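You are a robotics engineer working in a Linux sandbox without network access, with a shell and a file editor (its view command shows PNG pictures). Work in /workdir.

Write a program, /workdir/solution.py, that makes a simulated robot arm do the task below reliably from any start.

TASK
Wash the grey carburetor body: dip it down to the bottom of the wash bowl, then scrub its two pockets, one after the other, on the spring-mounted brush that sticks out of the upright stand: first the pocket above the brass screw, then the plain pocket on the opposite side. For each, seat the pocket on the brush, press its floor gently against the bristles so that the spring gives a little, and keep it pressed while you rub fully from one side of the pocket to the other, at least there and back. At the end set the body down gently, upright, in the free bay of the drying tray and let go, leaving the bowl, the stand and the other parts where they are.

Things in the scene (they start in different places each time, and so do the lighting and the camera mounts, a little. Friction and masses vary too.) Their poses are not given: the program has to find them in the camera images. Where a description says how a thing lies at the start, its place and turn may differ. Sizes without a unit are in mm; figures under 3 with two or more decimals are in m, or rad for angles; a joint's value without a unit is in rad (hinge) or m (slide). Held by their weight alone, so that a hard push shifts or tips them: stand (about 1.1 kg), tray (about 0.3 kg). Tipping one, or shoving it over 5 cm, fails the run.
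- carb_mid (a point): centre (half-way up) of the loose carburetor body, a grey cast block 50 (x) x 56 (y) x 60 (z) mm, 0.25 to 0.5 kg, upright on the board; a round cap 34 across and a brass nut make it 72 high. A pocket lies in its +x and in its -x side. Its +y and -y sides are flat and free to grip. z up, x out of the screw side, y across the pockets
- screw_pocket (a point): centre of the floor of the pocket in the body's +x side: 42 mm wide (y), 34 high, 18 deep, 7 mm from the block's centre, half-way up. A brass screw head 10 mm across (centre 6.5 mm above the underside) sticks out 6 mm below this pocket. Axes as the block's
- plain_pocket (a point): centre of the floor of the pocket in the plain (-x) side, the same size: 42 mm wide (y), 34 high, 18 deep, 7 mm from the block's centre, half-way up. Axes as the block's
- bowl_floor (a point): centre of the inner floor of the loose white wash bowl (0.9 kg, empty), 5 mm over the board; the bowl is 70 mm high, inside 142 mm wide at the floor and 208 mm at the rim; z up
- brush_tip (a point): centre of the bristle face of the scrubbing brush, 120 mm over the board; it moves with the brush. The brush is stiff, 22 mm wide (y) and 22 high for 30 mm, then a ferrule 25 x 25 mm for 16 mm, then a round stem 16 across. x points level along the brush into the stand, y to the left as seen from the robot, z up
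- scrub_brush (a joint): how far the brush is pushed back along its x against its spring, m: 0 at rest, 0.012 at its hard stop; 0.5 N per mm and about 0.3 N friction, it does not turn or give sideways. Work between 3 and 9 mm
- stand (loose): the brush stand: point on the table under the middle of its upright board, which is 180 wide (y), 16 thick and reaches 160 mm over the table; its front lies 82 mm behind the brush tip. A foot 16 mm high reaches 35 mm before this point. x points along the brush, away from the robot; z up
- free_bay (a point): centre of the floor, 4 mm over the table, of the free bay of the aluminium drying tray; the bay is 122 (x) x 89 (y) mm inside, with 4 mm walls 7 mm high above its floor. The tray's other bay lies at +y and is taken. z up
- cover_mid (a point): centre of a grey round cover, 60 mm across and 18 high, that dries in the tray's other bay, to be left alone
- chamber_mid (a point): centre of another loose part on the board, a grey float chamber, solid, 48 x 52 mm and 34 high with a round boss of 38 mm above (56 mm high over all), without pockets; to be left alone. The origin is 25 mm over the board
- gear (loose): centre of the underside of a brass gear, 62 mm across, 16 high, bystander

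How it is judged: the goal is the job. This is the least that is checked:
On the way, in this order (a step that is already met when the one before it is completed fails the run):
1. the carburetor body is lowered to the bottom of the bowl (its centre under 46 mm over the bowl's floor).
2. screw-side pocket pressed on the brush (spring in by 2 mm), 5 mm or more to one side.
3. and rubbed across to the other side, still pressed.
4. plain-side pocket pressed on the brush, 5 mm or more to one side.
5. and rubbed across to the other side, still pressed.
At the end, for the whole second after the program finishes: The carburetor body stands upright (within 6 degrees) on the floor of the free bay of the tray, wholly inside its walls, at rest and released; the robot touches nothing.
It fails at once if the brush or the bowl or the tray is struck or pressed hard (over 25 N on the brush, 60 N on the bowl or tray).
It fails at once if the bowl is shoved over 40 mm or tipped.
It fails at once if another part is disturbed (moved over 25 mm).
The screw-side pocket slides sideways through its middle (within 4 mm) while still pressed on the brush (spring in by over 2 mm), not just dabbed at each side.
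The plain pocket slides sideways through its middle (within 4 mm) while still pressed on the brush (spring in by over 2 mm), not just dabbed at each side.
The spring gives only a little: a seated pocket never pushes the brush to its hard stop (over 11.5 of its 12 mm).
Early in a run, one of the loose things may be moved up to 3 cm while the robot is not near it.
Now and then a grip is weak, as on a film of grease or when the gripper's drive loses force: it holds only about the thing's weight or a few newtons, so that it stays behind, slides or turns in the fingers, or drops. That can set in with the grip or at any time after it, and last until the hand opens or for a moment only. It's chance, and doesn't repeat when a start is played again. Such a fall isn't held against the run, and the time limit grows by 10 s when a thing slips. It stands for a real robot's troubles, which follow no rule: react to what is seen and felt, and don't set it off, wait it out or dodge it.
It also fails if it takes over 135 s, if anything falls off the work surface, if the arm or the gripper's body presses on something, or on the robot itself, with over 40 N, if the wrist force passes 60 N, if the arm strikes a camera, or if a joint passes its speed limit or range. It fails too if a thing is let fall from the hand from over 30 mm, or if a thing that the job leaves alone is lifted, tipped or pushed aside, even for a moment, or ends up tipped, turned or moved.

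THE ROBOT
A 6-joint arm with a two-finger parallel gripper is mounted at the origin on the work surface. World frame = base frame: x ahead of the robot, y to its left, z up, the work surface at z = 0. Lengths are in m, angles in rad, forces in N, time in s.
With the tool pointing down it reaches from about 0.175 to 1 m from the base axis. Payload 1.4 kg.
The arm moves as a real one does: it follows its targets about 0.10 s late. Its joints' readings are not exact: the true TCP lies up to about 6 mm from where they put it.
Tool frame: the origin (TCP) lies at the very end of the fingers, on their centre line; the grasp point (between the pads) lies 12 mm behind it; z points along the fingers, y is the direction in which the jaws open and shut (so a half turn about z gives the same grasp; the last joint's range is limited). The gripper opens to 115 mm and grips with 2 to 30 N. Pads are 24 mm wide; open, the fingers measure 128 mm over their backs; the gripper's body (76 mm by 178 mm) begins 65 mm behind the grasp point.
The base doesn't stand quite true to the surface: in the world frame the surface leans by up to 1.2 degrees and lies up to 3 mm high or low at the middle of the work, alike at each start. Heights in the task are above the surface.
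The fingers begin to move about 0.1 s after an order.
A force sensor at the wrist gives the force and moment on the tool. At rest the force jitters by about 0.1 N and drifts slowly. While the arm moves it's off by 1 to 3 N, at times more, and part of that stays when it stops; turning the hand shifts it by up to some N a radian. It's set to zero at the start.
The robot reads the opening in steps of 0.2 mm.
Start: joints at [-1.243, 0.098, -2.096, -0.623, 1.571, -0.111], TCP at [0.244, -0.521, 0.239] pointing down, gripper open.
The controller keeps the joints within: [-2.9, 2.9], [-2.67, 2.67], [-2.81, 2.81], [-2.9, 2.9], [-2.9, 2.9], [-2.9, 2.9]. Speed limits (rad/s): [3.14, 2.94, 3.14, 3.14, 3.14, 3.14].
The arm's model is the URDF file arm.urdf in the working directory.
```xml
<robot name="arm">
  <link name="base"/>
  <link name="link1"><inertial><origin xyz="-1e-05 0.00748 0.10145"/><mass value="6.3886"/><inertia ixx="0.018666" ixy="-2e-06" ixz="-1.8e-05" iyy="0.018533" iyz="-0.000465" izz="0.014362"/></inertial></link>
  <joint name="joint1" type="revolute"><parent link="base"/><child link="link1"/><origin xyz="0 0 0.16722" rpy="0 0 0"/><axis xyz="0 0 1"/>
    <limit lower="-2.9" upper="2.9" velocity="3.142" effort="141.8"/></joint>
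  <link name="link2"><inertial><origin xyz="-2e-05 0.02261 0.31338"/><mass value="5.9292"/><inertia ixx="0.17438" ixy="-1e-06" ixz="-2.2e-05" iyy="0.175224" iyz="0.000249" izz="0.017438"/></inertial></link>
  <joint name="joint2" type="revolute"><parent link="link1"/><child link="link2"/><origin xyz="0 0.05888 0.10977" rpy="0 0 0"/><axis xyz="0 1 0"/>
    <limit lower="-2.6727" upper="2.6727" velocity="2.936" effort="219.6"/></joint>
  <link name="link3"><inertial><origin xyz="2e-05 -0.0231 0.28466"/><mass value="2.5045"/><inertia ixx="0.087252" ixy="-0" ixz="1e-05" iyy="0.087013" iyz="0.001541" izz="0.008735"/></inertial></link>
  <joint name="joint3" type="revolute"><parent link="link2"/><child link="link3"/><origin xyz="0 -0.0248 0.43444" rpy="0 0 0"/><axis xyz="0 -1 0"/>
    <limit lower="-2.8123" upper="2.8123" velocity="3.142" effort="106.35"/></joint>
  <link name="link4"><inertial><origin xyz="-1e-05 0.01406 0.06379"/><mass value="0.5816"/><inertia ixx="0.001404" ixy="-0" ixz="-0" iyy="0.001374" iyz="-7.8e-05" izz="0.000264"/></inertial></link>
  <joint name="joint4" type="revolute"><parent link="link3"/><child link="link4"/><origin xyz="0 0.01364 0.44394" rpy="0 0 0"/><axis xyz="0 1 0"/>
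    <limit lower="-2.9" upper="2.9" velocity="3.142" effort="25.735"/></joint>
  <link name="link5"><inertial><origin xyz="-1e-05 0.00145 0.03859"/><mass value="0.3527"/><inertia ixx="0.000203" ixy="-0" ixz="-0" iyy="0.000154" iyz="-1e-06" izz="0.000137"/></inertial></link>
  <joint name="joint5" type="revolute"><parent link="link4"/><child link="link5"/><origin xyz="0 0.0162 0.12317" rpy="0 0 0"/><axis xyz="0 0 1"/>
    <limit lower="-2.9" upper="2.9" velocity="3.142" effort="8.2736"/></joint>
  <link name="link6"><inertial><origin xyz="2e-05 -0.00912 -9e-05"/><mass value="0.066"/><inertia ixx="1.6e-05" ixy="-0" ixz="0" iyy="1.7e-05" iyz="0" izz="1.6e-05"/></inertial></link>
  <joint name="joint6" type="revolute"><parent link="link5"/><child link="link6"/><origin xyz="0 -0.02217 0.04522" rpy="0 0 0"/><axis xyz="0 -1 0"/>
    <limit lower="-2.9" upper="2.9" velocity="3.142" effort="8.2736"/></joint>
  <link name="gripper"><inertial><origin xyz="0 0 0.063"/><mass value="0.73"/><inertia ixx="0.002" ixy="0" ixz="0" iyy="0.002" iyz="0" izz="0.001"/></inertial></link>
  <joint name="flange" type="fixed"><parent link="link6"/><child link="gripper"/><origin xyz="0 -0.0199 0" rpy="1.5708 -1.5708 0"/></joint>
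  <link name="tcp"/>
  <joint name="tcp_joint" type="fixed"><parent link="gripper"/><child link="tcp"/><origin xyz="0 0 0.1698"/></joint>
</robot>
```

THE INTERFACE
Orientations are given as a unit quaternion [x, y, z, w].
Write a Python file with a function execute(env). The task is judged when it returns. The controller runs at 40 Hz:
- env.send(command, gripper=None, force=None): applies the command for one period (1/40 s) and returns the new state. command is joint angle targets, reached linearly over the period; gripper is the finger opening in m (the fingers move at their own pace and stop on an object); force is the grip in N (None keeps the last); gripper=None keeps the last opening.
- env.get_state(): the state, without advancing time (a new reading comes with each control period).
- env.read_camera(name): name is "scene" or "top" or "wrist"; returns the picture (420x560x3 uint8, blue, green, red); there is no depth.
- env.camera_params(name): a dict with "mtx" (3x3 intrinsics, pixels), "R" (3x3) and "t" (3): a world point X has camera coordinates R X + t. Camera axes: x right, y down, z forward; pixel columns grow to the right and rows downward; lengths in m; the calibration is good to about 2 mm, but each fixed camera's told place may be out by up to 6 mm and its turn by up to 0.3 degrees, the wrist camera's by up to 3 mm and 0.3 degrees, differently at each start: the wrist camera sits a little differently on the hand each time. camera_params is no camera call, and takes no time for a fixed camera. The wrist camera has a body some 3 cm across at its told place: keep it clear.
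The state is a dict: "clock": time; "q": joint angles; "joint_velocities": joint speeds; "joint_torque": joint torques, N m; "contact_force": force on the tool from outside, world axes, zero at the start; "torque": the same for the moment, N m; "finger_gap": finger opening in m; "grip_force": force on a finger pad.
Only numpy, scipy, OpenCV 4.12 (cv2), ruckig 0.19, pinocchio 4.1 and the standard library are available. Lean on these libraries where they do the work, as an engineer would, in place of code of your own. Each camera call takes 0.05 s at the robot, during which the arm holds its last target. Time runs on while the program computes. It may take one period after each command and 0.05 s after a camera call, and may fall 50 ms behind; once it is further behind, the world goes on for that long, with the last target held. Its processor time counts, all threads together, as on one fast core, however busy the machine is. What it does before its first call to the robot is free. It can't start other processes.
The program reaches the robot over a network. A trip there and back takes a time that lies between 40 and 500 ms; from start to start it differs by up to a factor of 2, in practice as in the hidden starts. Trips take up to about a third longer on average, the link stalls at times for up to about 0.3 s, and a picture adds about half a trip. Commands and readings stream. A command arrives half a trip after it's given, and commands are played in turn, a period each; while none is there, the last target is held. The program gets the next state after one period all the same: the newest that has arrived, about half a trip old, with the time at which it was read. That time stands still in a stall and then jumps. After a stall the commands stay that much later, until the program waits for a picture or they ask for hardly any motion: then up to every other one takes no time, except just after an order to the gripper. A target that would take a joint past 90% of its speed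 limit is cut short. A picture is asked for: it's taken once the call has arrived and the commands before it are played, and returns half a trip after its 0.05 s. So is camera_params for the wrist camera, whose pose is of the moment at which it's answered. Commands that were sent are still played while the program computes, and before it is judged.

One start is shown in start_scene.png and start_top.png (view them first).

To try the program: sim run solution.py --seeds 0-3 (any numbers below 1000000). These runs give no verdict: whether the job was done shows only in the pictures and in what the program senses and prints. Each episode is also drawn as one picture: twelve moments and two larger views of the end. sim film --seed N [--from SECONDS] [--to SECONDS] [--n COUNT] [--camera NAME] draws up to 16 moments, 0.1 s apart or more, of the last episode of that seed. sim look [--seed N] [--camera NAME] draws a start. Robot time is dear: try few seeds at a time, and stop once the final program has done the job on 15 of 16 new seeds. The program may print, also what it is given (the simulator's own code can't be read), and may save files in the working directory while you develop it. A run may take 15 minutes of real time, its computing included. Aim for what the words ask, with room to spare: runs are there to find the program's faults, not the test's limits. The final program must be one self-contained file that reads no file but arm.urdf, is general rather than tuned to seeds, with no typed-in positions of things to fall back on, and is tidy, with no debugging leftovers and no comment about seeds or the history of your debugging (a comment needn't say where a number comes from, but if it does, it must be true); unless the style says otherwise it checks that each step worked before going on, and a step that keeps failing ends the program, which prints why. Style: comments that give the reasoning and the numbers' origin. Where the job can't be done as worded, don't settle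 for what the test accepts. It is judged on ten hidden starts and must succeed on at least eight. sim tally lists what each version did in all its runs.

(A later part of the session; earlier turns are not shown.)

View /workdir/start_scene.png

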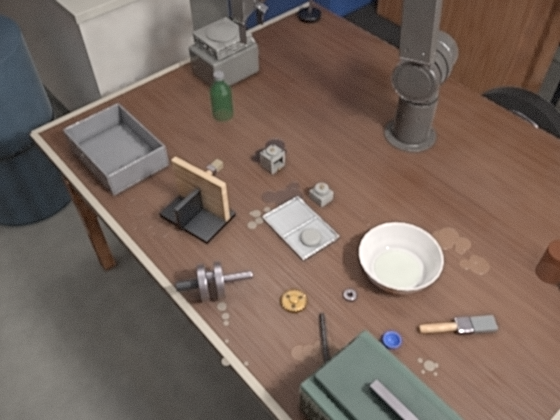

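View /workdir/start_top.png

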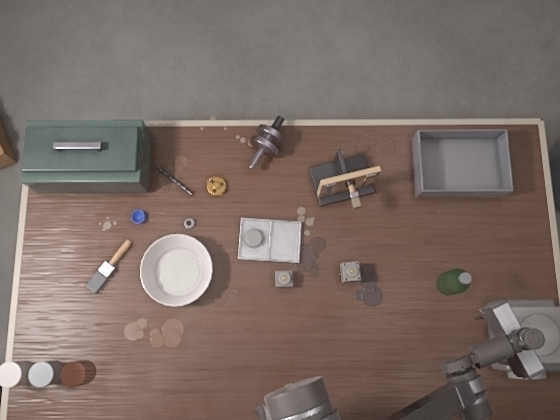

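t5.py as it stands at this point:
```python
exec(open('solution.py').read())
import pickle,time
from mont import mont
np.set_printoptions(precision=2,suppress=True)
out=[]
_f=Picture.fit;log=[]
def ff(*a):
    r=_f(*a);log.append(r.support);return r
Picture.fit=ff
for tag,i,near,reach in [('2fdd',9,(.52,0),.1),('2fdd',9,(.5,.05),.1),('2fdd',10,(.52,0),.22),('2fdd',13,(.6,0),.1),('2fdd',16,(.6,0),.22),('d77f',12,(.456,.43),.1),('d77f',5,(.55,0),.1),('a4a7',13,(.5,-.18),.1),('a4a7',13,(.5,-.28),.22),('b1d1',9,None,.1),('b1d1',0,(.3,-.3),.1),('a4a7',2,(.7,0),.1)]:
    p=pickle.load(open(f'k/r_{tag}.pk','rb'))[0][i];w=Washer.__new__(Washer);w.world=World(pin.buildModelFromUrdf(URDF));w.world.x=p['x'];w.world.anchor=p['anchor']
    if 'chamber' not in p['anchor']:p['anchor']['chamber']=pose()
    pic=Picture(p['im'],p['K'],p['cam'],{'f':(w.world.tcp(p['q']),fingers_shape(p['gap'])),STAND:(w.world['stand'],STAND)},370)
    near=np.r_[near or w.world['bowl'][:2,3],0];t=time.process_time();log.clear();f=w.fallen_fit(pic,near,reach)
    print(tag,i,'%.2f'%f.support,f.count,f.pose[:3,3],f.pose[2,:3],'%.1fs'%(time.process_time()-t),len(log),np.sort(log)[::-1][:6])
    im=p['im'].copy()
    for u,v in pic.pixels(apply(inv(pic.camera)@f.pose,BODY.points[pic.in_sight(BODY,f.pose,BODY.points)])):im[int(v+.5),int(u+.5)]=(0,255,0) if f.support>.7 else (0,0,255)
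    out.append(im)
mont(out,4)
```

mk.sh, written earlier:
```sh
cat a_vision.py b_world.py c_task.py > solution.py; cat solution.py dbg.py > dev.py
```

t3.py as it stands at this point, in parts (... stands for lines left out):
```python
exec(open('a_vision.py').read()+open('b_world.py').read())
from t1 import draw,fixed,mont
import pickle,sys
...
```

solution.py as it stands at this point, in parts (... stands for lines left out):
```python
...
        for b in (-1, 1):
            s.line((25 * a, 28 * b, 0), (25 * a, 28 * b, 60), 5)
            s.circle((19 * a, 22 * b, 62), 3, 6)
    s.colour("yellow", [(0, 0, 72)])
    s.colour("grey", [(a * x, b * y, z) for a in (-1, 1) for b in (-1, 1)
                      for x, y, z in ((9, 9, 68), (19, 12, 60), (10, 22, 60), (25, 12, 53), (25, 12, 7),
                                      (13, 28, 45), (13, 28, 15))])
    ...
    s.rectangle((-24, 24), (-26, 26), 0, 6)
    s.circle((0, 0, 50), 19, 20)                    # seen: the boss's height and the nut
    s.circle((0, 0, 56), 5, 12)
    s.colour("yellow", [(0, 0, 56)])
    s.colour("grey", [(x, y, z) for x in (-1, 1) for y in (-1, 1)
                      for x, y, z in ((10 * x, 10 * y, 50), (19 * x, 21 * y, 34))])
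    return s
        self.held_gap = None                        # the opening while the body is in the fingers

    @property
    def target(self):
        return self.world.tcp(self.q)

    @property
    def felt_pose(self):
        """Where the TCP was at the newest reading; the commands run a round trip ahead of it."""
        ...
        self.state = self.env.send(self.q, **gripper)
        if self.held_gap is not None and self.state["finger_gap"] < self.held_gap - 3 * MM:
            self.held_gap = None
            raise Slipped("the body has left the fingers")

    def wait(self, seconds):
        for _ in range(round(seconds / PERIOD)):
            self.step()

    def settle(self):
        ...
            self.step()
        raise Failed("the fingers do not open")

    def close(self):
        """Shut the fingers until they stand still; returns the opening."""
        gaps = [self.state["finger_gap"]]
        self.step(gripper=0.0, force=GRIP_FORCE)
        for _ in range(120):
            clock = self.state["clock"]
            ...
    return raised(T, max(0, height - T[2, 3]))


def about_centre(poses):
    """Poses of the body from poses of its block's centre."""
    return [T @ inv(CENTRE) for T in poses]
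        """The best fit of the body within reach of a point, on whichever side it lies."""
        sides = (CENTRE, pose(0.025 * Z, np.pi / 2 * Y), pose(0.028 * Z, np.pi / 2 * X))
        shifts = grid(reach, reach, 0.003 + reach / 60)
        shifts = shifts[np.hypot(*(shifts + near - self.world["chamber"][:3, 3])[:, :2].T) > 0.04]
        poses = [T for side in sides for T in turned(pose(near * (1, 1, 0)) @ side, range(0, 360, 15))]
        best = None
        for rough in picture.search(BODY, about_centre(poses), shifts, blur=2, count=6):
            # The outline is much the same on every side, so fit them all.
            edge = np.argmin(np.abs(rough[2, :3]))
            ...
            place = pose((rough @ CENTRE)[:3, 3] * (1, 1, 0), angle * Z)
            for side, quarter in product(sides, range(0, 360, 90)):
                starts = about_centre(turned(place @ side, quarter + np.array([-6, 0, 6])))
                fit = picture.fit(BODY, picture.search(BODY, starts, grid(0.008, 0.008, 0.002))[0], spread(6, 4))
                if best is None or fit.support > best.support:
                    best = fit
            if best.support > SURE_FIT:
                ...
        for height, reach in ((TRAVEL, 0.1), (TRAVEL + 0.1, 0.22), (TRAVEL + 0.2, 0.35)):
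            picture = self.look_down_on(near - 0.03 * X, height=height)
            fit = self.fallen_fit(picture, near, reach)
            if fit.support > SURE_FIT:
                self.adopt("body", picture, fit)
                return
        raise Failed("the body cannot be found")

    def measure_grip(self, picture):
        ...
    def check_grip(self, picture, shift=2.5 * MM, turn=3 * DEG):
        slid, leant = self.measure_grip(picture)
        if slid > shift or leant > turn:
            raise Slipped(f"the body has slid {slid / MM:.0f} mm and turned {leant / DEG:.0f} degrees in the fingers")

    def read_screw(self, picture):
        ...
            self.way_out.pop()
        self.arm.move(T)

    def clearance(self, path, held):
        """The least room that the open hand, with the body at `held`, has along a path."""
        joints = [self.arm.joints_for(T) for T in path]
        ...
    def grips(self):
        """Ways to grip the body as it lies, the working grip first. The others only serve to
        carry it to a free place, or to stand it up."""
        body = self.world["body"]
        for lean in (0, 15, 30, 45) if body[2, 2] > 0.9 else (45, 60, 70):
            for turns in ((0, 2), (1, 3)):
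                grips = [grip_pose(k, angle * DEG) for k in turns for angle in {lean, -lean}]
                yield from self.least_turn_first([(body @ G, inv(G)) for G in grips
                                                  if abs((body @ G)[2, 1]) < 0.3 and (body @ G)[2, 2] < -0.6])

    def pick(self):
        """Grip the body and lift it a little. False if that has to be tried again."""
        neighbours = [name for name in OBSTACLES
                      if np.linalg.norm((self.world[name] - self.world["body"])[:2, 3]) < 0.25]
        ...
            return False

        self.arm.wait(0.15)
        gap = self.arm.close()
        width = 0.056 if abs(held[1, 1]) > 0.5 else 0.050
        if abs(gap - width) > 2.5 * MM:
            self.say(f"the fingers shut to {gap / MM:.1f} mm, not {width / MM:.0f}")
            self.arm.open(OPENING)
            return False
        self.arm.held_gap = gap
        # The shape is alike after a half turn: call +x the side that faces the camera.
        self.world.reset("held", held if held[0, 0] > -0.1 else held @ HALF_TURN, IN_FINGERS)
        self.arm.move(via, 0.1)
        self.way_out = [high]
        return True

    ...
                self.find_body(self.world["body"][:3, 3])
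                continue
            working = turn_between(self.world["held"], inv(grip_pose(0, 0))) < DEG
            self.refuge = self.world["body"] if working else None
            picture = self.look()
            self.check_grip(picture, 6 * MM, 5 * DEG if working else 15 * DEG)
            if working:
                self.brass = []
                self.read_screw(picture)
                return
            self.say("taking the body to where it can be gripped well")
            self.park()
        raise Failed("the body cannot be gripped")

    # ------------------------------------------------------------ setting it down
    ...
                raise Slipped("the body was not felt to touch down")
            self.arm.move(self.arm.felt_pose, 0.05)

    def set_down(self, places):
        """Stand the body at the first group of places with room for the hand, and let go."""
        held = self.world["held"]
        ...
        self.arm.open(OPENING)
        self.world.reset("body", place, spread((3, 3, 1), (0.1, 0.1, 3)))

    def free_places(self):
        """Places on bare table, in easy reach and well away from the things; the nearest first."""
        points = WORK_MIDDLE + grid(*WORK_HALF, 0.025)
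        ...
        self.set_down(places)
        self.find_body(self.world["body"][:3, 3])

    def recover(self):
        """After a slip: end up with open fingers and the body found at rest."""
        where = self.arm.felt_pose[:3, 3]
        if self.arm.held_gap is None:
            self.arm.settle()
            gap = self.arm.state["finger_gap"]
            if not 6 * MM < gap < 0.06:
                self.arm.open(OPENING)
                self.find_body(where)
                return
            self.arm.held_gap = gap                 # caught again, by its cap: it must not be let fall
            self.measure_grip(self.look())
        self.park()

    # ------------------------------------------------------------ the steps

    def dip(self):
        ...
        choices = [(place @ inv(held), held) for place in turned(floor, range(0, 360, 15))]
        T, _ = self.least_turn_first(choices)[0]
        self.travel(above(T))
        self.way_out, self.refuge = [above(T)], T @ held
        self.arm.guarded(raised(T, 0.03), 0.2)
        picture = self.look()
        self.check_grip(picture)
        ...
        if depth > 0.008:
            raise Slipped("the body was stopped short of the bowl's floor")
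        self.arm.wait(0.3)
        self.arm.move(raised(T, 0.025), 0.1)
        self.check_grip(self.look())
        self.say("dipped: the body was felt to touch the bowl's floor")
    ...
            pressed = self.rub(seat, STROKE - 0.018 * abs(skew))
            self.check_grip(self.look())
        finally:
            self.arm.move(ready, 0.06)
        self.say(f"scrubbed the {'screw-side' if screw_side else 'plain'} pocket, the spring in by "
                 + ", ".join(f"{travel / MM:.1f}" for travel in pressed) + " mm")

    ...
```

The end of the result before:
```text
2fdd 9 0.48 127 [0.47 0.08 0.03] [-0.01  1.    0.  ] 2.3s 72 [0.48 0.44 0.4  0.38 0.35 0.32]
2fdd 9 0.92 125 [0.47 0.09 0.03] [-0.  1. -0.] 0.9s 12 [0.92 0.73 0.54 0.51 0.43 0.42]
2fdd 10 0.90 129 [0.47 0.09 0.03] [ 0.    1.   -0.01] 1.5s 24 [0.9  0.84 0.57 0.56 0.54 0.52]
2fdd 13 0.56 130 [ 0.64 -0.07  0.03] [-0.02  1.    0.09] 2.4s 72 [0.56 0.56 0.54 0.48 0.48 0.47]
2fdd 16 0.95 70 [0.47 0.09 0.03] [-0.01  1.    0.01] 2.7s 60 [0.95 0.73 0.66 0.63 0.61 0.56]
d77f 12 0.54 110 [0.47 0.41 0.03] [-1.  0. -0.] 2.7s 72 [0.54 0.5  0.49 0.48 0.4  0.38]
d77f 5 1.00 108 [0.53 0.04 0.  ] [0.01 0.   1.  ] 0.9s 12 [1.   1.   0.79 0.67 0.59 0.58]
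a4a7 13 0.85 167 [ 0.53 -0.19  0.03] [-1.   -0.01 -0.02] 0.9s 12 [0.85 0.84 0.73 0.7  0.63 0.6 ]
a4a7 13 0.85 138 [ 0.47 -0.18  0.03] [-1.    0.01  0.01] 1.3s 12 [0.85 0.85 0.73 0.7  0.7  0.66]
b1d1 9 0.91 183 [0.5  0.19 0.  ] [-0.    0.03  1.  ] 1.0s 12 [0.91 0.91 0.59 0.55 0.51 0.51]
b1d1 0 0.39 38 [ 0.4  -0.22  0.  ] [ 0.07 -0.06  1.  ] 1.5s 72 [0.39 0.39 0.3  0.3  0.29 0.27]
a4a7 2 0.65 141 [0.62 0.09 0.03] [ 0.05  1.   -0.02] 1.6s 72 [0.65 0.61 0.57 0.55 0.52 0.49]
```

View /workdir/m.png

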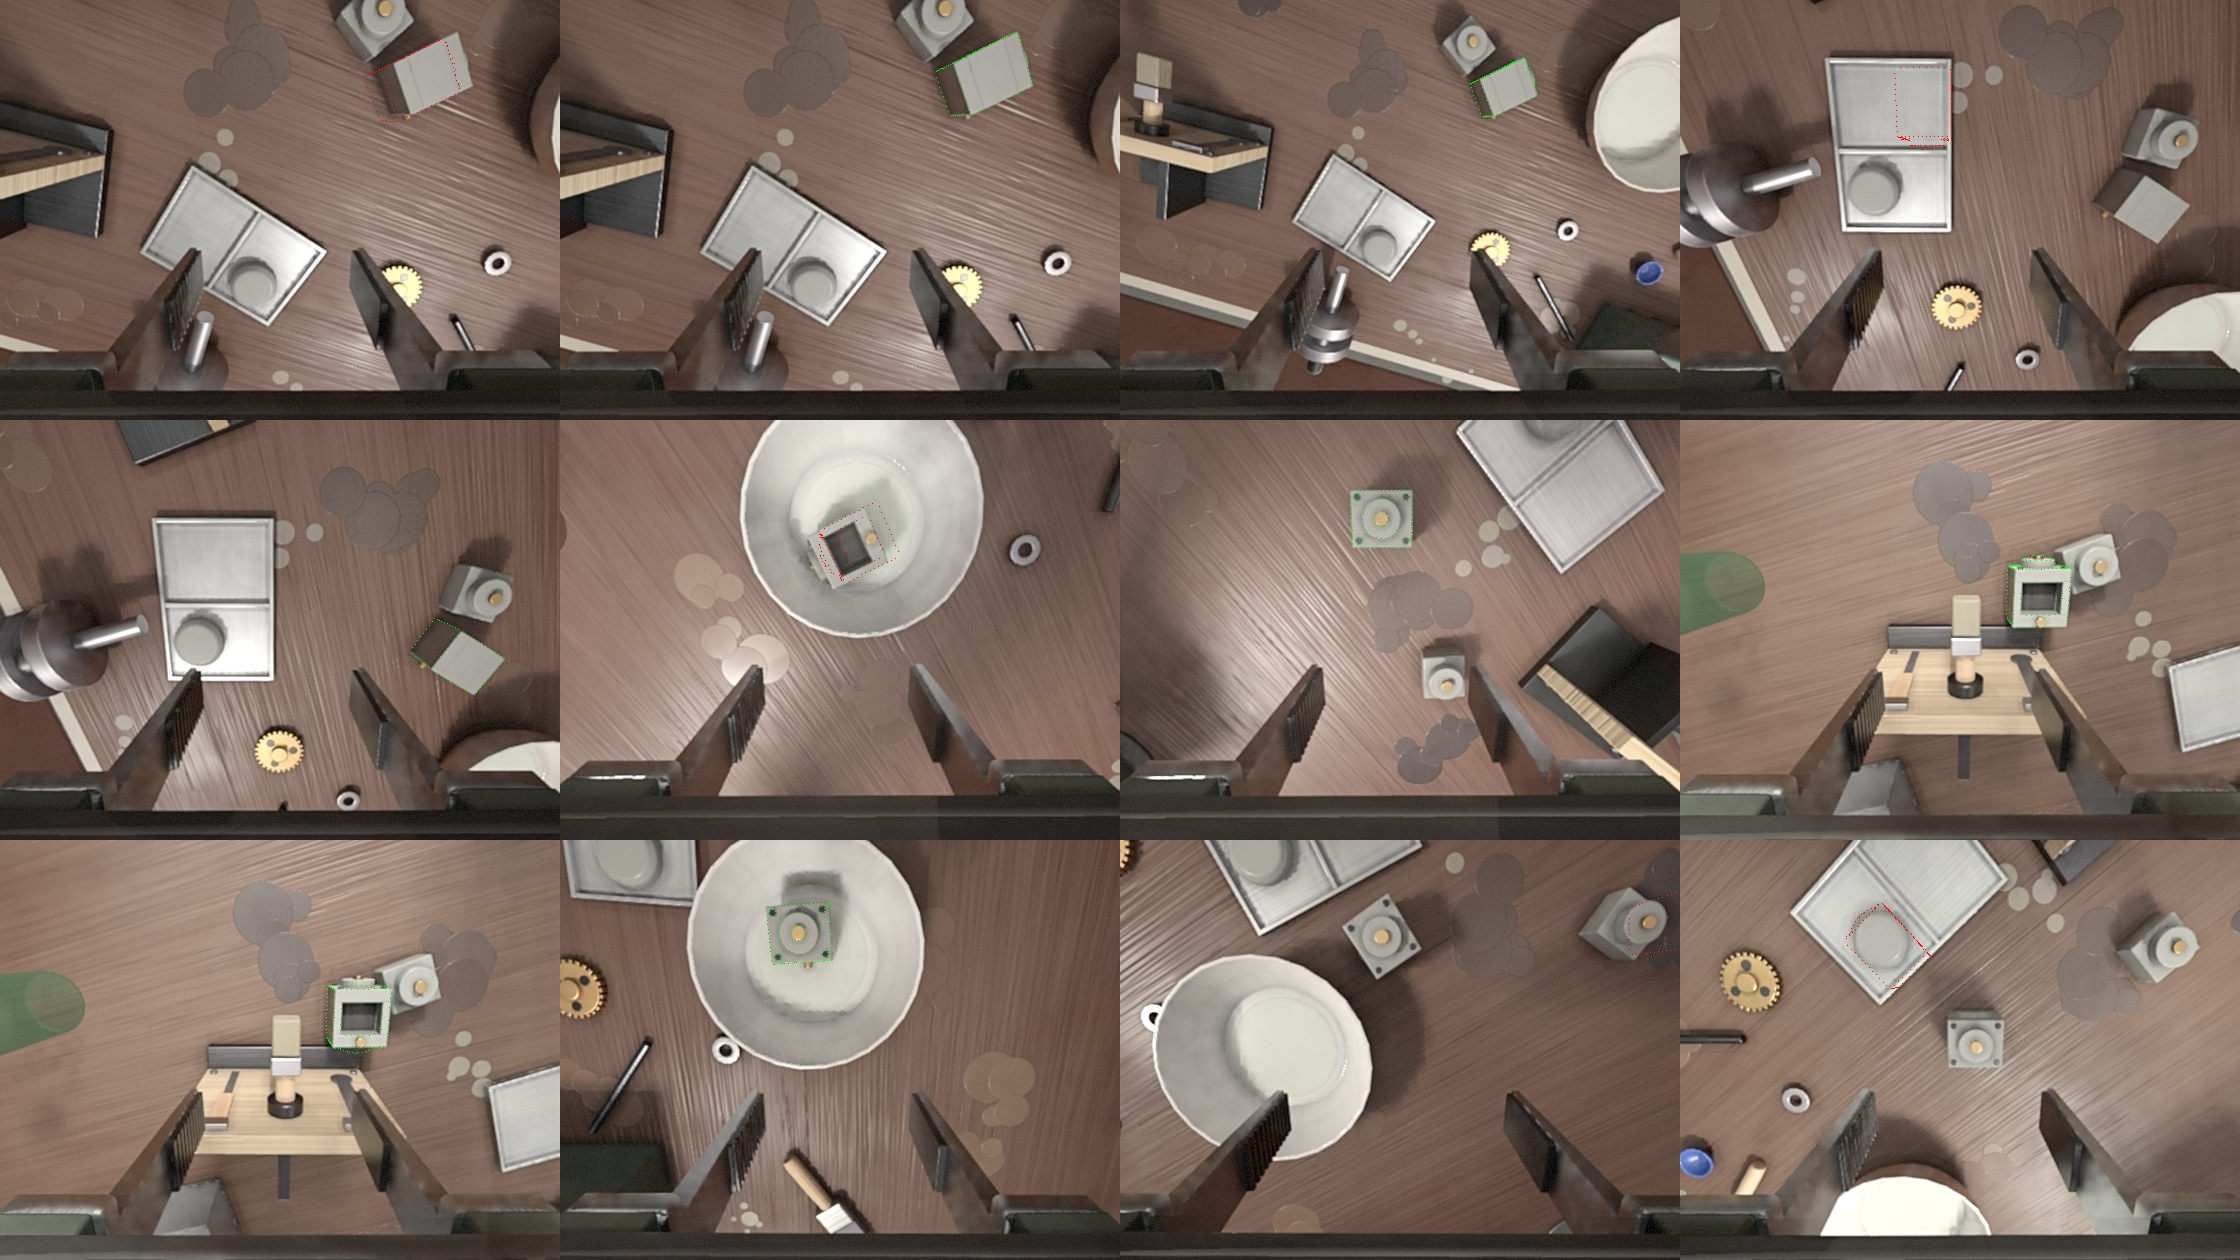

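```bash
cd /workdir; python3 - <<'E'
s=open('a_vision.py').read()
def rep(a,b):
    global s
    assert a in s,a
    s=s.replace(a,b)
rep('''    s.colour("yellow", [(0, 0, 72)])\n''','');rep('''    s.colour("yellow", [(0, 0, 56)])\n''','')
open('a_vision.py','w').write(s)
s=open('c_task.py').read()
rep("grid(0.008, 0.008, 0.002))[0], spread(6, 4))","grid(0.016, 0.016, 0.002))[0], spread(6, 4))")
rep('''            if fit.support > SURE_FIT:
                self.adopt("body", picture, fit)
                return
''','''            if fit.support > SURE_FIT and fit.pose[2, 2] < 0.7:
                # Its outline hardly tells its ends apart, but from straight above the nut shows.
                centre = fit.pose @ CENTRE
                picture = self.look_down_on(centre[:3, 3])
                centre = self.fallen_fit(picture, centre[:3, 3], 0.01).pose @ CENTRE
                nut = np.array([(x, y, 70) for x in (-3, 3) for y in (-3, 3)]) * MM
                T = max(about_centre(turned(centre, (0, 180))),
                        key=lambda T: picture.colour_at("brass", apply(T, nut)).mean())
                fit = picture.fit(BODY, T, spread(6, 4))
            if fit.support > SURE_FIT:
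                self.adopt("body", picture, fit)
                return
''')
rep("        best = None\n        for rough","        best = Fit(None, -1, 0, None, None)\n        for rough")
rep("if best is None or fit.support > best.support","if fit.support > best.support")
rep('''        shifts = shifts[np.hypot(*(shifts + near - self.world["chamber"][:3, 3])[:, :2].T) > 0.04]
''','''        shifts = shifts[np.hypot(*(shifts + near - self.world["chamber"][:3, 3])[:, :2].T) > 0.03]
''')

# gripper
rep('''            raise Slipped("the body has left the fingers")
''','''            raise Slipped("the body has left the fingers")
        if self.trust_grip and self.held_gap is not None and self.state["grip_force"] < 0.7 * GRIP_FORCE:
            self.trust_grip = False
            raise Slipped(f"the grip has weakened to {self.state['grip_force']:.0f} N")
''')
rep('''fingers

    @property
    def target''','''fingers
        self.trust_grip = False                     # off once the body is on its way to be let go

    @property
    def target''')
rep('''    def close(self):
        """Shut the fingers until they stand still; returns the opening."""''','''    def close(self, width):
        """Shut the fingers until they stand still; returns the opening. They are sent only 1 cm
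        past the width, so that they do not clamp the brush or the nut should the body slip out."""''')
rep("gripper=0.0, force","gripper=width - 0.010, force")
rep('''        gap = self.arm.close()
        width = 0.056 if abs(held[1, 1]) > 0.5 else 0.050
''','''        width = 0.056 if abs(held[1, 1]) > 0.5 else 0.050
        gap = self.arm.close(width)
''')
rep('''        self.arm.held_gap = gap
        # The shape''','''        self.arm.held_gap, self.arm.trust_grip = gap, True
        self.refuge = self.world["body"] if self.world["body"][2, 2] > 0.99 else None
        # The shape''')
rep('''        self.world.reset("held", held if held[0, 0] > -0.1 else held @ HALF_TURN, IN_FINGERS)
        self.arm.move(via, 0.1)
        self.way_out = [high]
        return True''','''        self.world.reset("held", held if held[0, 0] > -0.1 else held @ HALF_TURN, IN_FINGERS)
        self.arm.move(raised(goal, 0.015), 0.1)
        return True''')
rep('''            self.refuge = self.world["body"] if working else None
''','')
rep('''            self.say("taking the body to where it can be gripped well")
''','''            self.say("taking the body to where it can be gripped well")
            self.refuge = None
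''')

a=s.index("    def clearance");b=s.index("    def plan")
s=s[:a]+'''    def room(self, points):
        """The least distance from points to the things that the hand has to avoid."""
        least, points = np.inf, points[points[:, 2] < 0.2]
        for name in OBSTACLES:
            local = apply(inv(self.world[name]), points)
            local = local[np.hypot(local[:, 0], local[:, 1]) < 0.16]
            if len(local):
                least = min(least, SHAPES[name].distance(local))
        return least

    def clearance(self, path, held):
        """The least room that the open hand, with the body at `held`, has along a path."""
        joints = [self.arm.joints_for(T) for T in path]
        if any(q is None for q in joints):
            return -np.inf
        poses = [nudged(A, s * nudge_between(A, B)) for A, B in zip(path, path[1:]) for s in np.linspace(0, 1, 8)]
        hand = [apply(T, HAND_SKIN) for T in poses]
        body = [apply(T @ held, BODY_SKIN) for T in poses]
        # The body may lie against something; it must only not come any closer on its way.
        excuse = max(0, CLEAR + 0.002 - self.room(body[-1])) if self.arm.held_gap is None else 0
        # Half the room will do over the table. The wrist's joints, taken as 6 cm in radius, hang
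        # low when the hand leans towards the robot.
        return min(self.room(np.vstack(hand)), self.room(np.vstack(body)) + excuse,
                   2 * hand[-1][:, 2].min(), self.world.wrist_height(joints[-1]) - 0.06)

'''+s[b:]

a=s.index("        body = self.world[\"body\"]\n        for lean");b=s.index("    def pick")
s=s[:a]+'''        body = self.world["body"]
        for lean in (0, 15, 30, 45) if body[2, 2] > 0.9 else (45, 60, 70, 80, 90):
            for turns in ((0, 2), (1, 3)):
                # Leaning over 45 degrees, only the camera's side may be up when the body is set down.
                grips = [grip_pose(k, angle * DEG) for k in turns for angle in {lean, -lean} if angle >= -45]
                yield from self.least_turn_first([(body @ G, inv(G)) for G in grips
                                                  if abs((body @ G)[2, 1]) < 0.3 and (body @ G)[2, 2] < -0.6])

'''+s[b:]

a=s.index("    def set_down");b=s.index("    def free_places")
s=s[:a]+'''    def let_go(self):
        self.arm.open(OPENING)
        self.world.reset("body", self.arm.target @ self.world["held"], spread((3, 3, 1), (0.1, 0.1, 3)))

    def set_down(self, places):
        """Stand the body at the first group of places with room for the hand, and let go."""
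        self.arm.trust_grip = False                 # putting it down is all that a weak grip calls for
        held = self.world["held"]
        (high, via, T), _ = self.plan(choice for group in places for choice in self.least_turn_first(
            [(standing(place, held) @ inv(held), held) for place in group]))
        # Stay low where there is room, in case the body is slipping.
        here = self.arm.target
        if np.linalg.norm((here - T)[:2, 3]) < 0.01 and here[2, 3] < via[2, 3]:
            via = above(T, here[2, 3])
        low = above(via, here[2, 3])
        if turn_between(here, via) < 70 * DEG and self.clearance([here, low, via], held) >= CLEAR:
            self.arm.move(low, 0.25)
        else:
            self.travel(high)
        self.way_out = [high]
        self.arm.guarded(via, 0.2)
        for _ in range(2):                          # if it has slipped, it is best put down here
            if self.measure_grip(self.look())[1] < 4 * DEG:
                break
            self.arm.guarded(raised(T @ held @ inv(self.world["held"]), 0.015), 0.1)
        self.way_out = [high, above(via, self.arm.target[2, 3])]
        self.touch_down(T @ held)
        self.let_go()

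'''+s[b:]
rep('''def about_centre''','''def standing(place, held):
    """The body's pose for setting it down. The hand cannot lean over 68 degrees for the table, so
    a body that was picked up lying flat is left on an edge; it rocks upright from up to 38."""
    excess = max(0, np.arccos(-held[2, 2]) - 68 * DEG)
    towards_hand = inv(held)[:3, 2] * (-1, -1, 0)
    T = pose(rotvec=excess * np.cross(towards_hand, Z) / (np.linalg.norm(towards_hand) + 1e-9))
    return place @ raised(T, -apply(T, BODY_SKIN)[:, 2].min())


def about_centre''')
a=s.index("    def recover");b=s.index("    # ------------------------------------------------------------ the steps")
s=s[:a]+'''    def recover(self):
        """After a slip: end up with open fingers and the body found at rest."""
        self.arm.trust_grip = False
        where = self.arm.felt_pose[:3, 3]
        if self.arm.held_gap is not None:
            if self.refuge is None:                 # up in the air there is no time for a look
                return self.park()
            self.measure_grip(self.look())
            body = self.arm.target @ self.world["held"]
            if body[2, 2] < np.cos(15 * DEG) or body[2, 3] > self.refuge[2, 3] + 0.004:
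                return self.park()
        self.arm.open(OPENING)                      # it has fallen, or it has stayed on its floor
        self.find_body(where)

'''+s[b:]
rep('''            raise Slipped(f"the body has slid {slid / MM:.0f} mm and turned {leant / DEG:.0f} degrees in the fingers")''','''            raise Slipped("the body has shifted in the fingers")''')
rep('''        self.way_out, self.refuge = [above(T)], T @ held
        self.arm.guarded(raised(T, 0.03), 0.2)''','''        self.way_out, self.refuge = [above(T)], T @ held
        self.arm.guarded(raised(T, 0.03), 0.2)''')
rep("self.arm.move(raised(T, 0.025), 0.1)","self.arm.move(raised(T, 0.015), 0.1)")
rep('''        finally:
            self.arm.move(ready, 0.06)''','''        finally:
            self.arm.trust_grip, trusted = False, self.arm.trust_grip
            self.arm.move(ready, 0.06)              # off the brush first, whatever the grip does
            self.arm.trust_grip = trusted''')
open('c_task.py','w').write(s)
E
sh mk.sh; python3 t5.py; python3 - <<'E'
exec(open('/workdir/solution.py').read())
np.set_printoptions(precision=2,suppress=True)
for l in (45,-45,60,70,90,-90):
    G=grip_pose(0,l*DEG);B=standing(np.eye(4),inv(G));print(l,(B@G)[:3,2],(B@G)[:3,0],B[2,2],apply(B@G,HAND_SKIN)[:,2].min())
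E
```

```text
2fdd 9 0.92 125 [0.47 0.09 0.03] [-0.  1. -0.] 1.0s 24 [0.92 0.73 0.53 0.44 0.42 0.42]
2fdd 9 0.92 125 [0.47 0.09 0.03] [-0.  1. -0.] 0.6s 12 [0.92 0.73 0.54 0.51 0.42 0.42]
2fdd 10 0.90 129 [0.47 0.09 0.03] [ 0.    1.   -0.01] 0.7s 12 [0.9  0.84 0.57 0.56 0.54 0.52]
2fdd 13 0.63 132 [0.66 0.01 0.03] [-0.02  1.   -0.03] 1.9s 72 [0.63 0.58 0.56 0.52 0.5  0.49]
2fdd 16 0.95 70 [0.47 0.09 0.03] [-0.01  1.    0.01] 1.7s 48 [0.95 0.73 0.66 0.61 0.59 0.57]
d77f 12 0.84 98 [0.46 0.41 0.03] [-1.   -0.   -0.07] 0.6s 12 [0.84 0.81 0.76 0.6  0.58 0.58]
d77f 5 1.00 108 [0.53 0.04 0.  ] [0.01 0.   1.  ] 0.6s 12 [1.   1.   0.79 0.67 0.59 0.58]
a4a7 13 0.85 167 [ 0.53 -0.19  0.03] [-1.   -0.01 -0.02] 0.6s 12 [0.85 0.84 0.74 0.7  0.63 0.6 ]
a4a7 13 0.85 138 [ 0.47 -0.18  0.03] [-1.    0.01  0.01] 1.2s 12 [0.85 0.85 0.74 0.7  0.7  0.66]
b1d1 9 0.91 183 [0.5  0.19 0.  ] [-0.    0.03  1.  ] 0.6s 12 [0.91 0.91 0.59 0.55 0.51 0.51]
b1d1 0 0.33 33 [ 0.38 -0.24  0.  ] [0.01 0.01 1.  ] 1.5s 72 [0.33 0.33 0.32 0.31 0.29 0.29]
a4a7 2 0.61 166 [0.64 0.13 0.03] [ 0.06  1.   -0.02] 2.2s 72 [0.61 0.57 0.56 0.52 0.48 0.45]
45 [ 0.71 -0.   -0.71] [0.71 0.   0.71] 1.0 0.012322330470336304
-45 [-0.71 -0.   -0.71] [ 0.71 -0.   -0.71] 1.0 0.012322330470336304
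60 [ 0.87 -0.   -0.5 ] [0.5  0.   0.87] 1.0 0.012741669750802289
70 [ 0.93 -0.   -0.37] [0.37 0.   0.93] 0.9993908270203922 0.014305542997119393
90 [ 0.93 -0.   -0.37] [0.37 0.   0.93] 0.927183854710626 0.020632011239859322
-90 [-0.93 -0.   -0.37] [ 0.37 -0.   -0.93] 0.927183854710626 -0.007625391603335772
```

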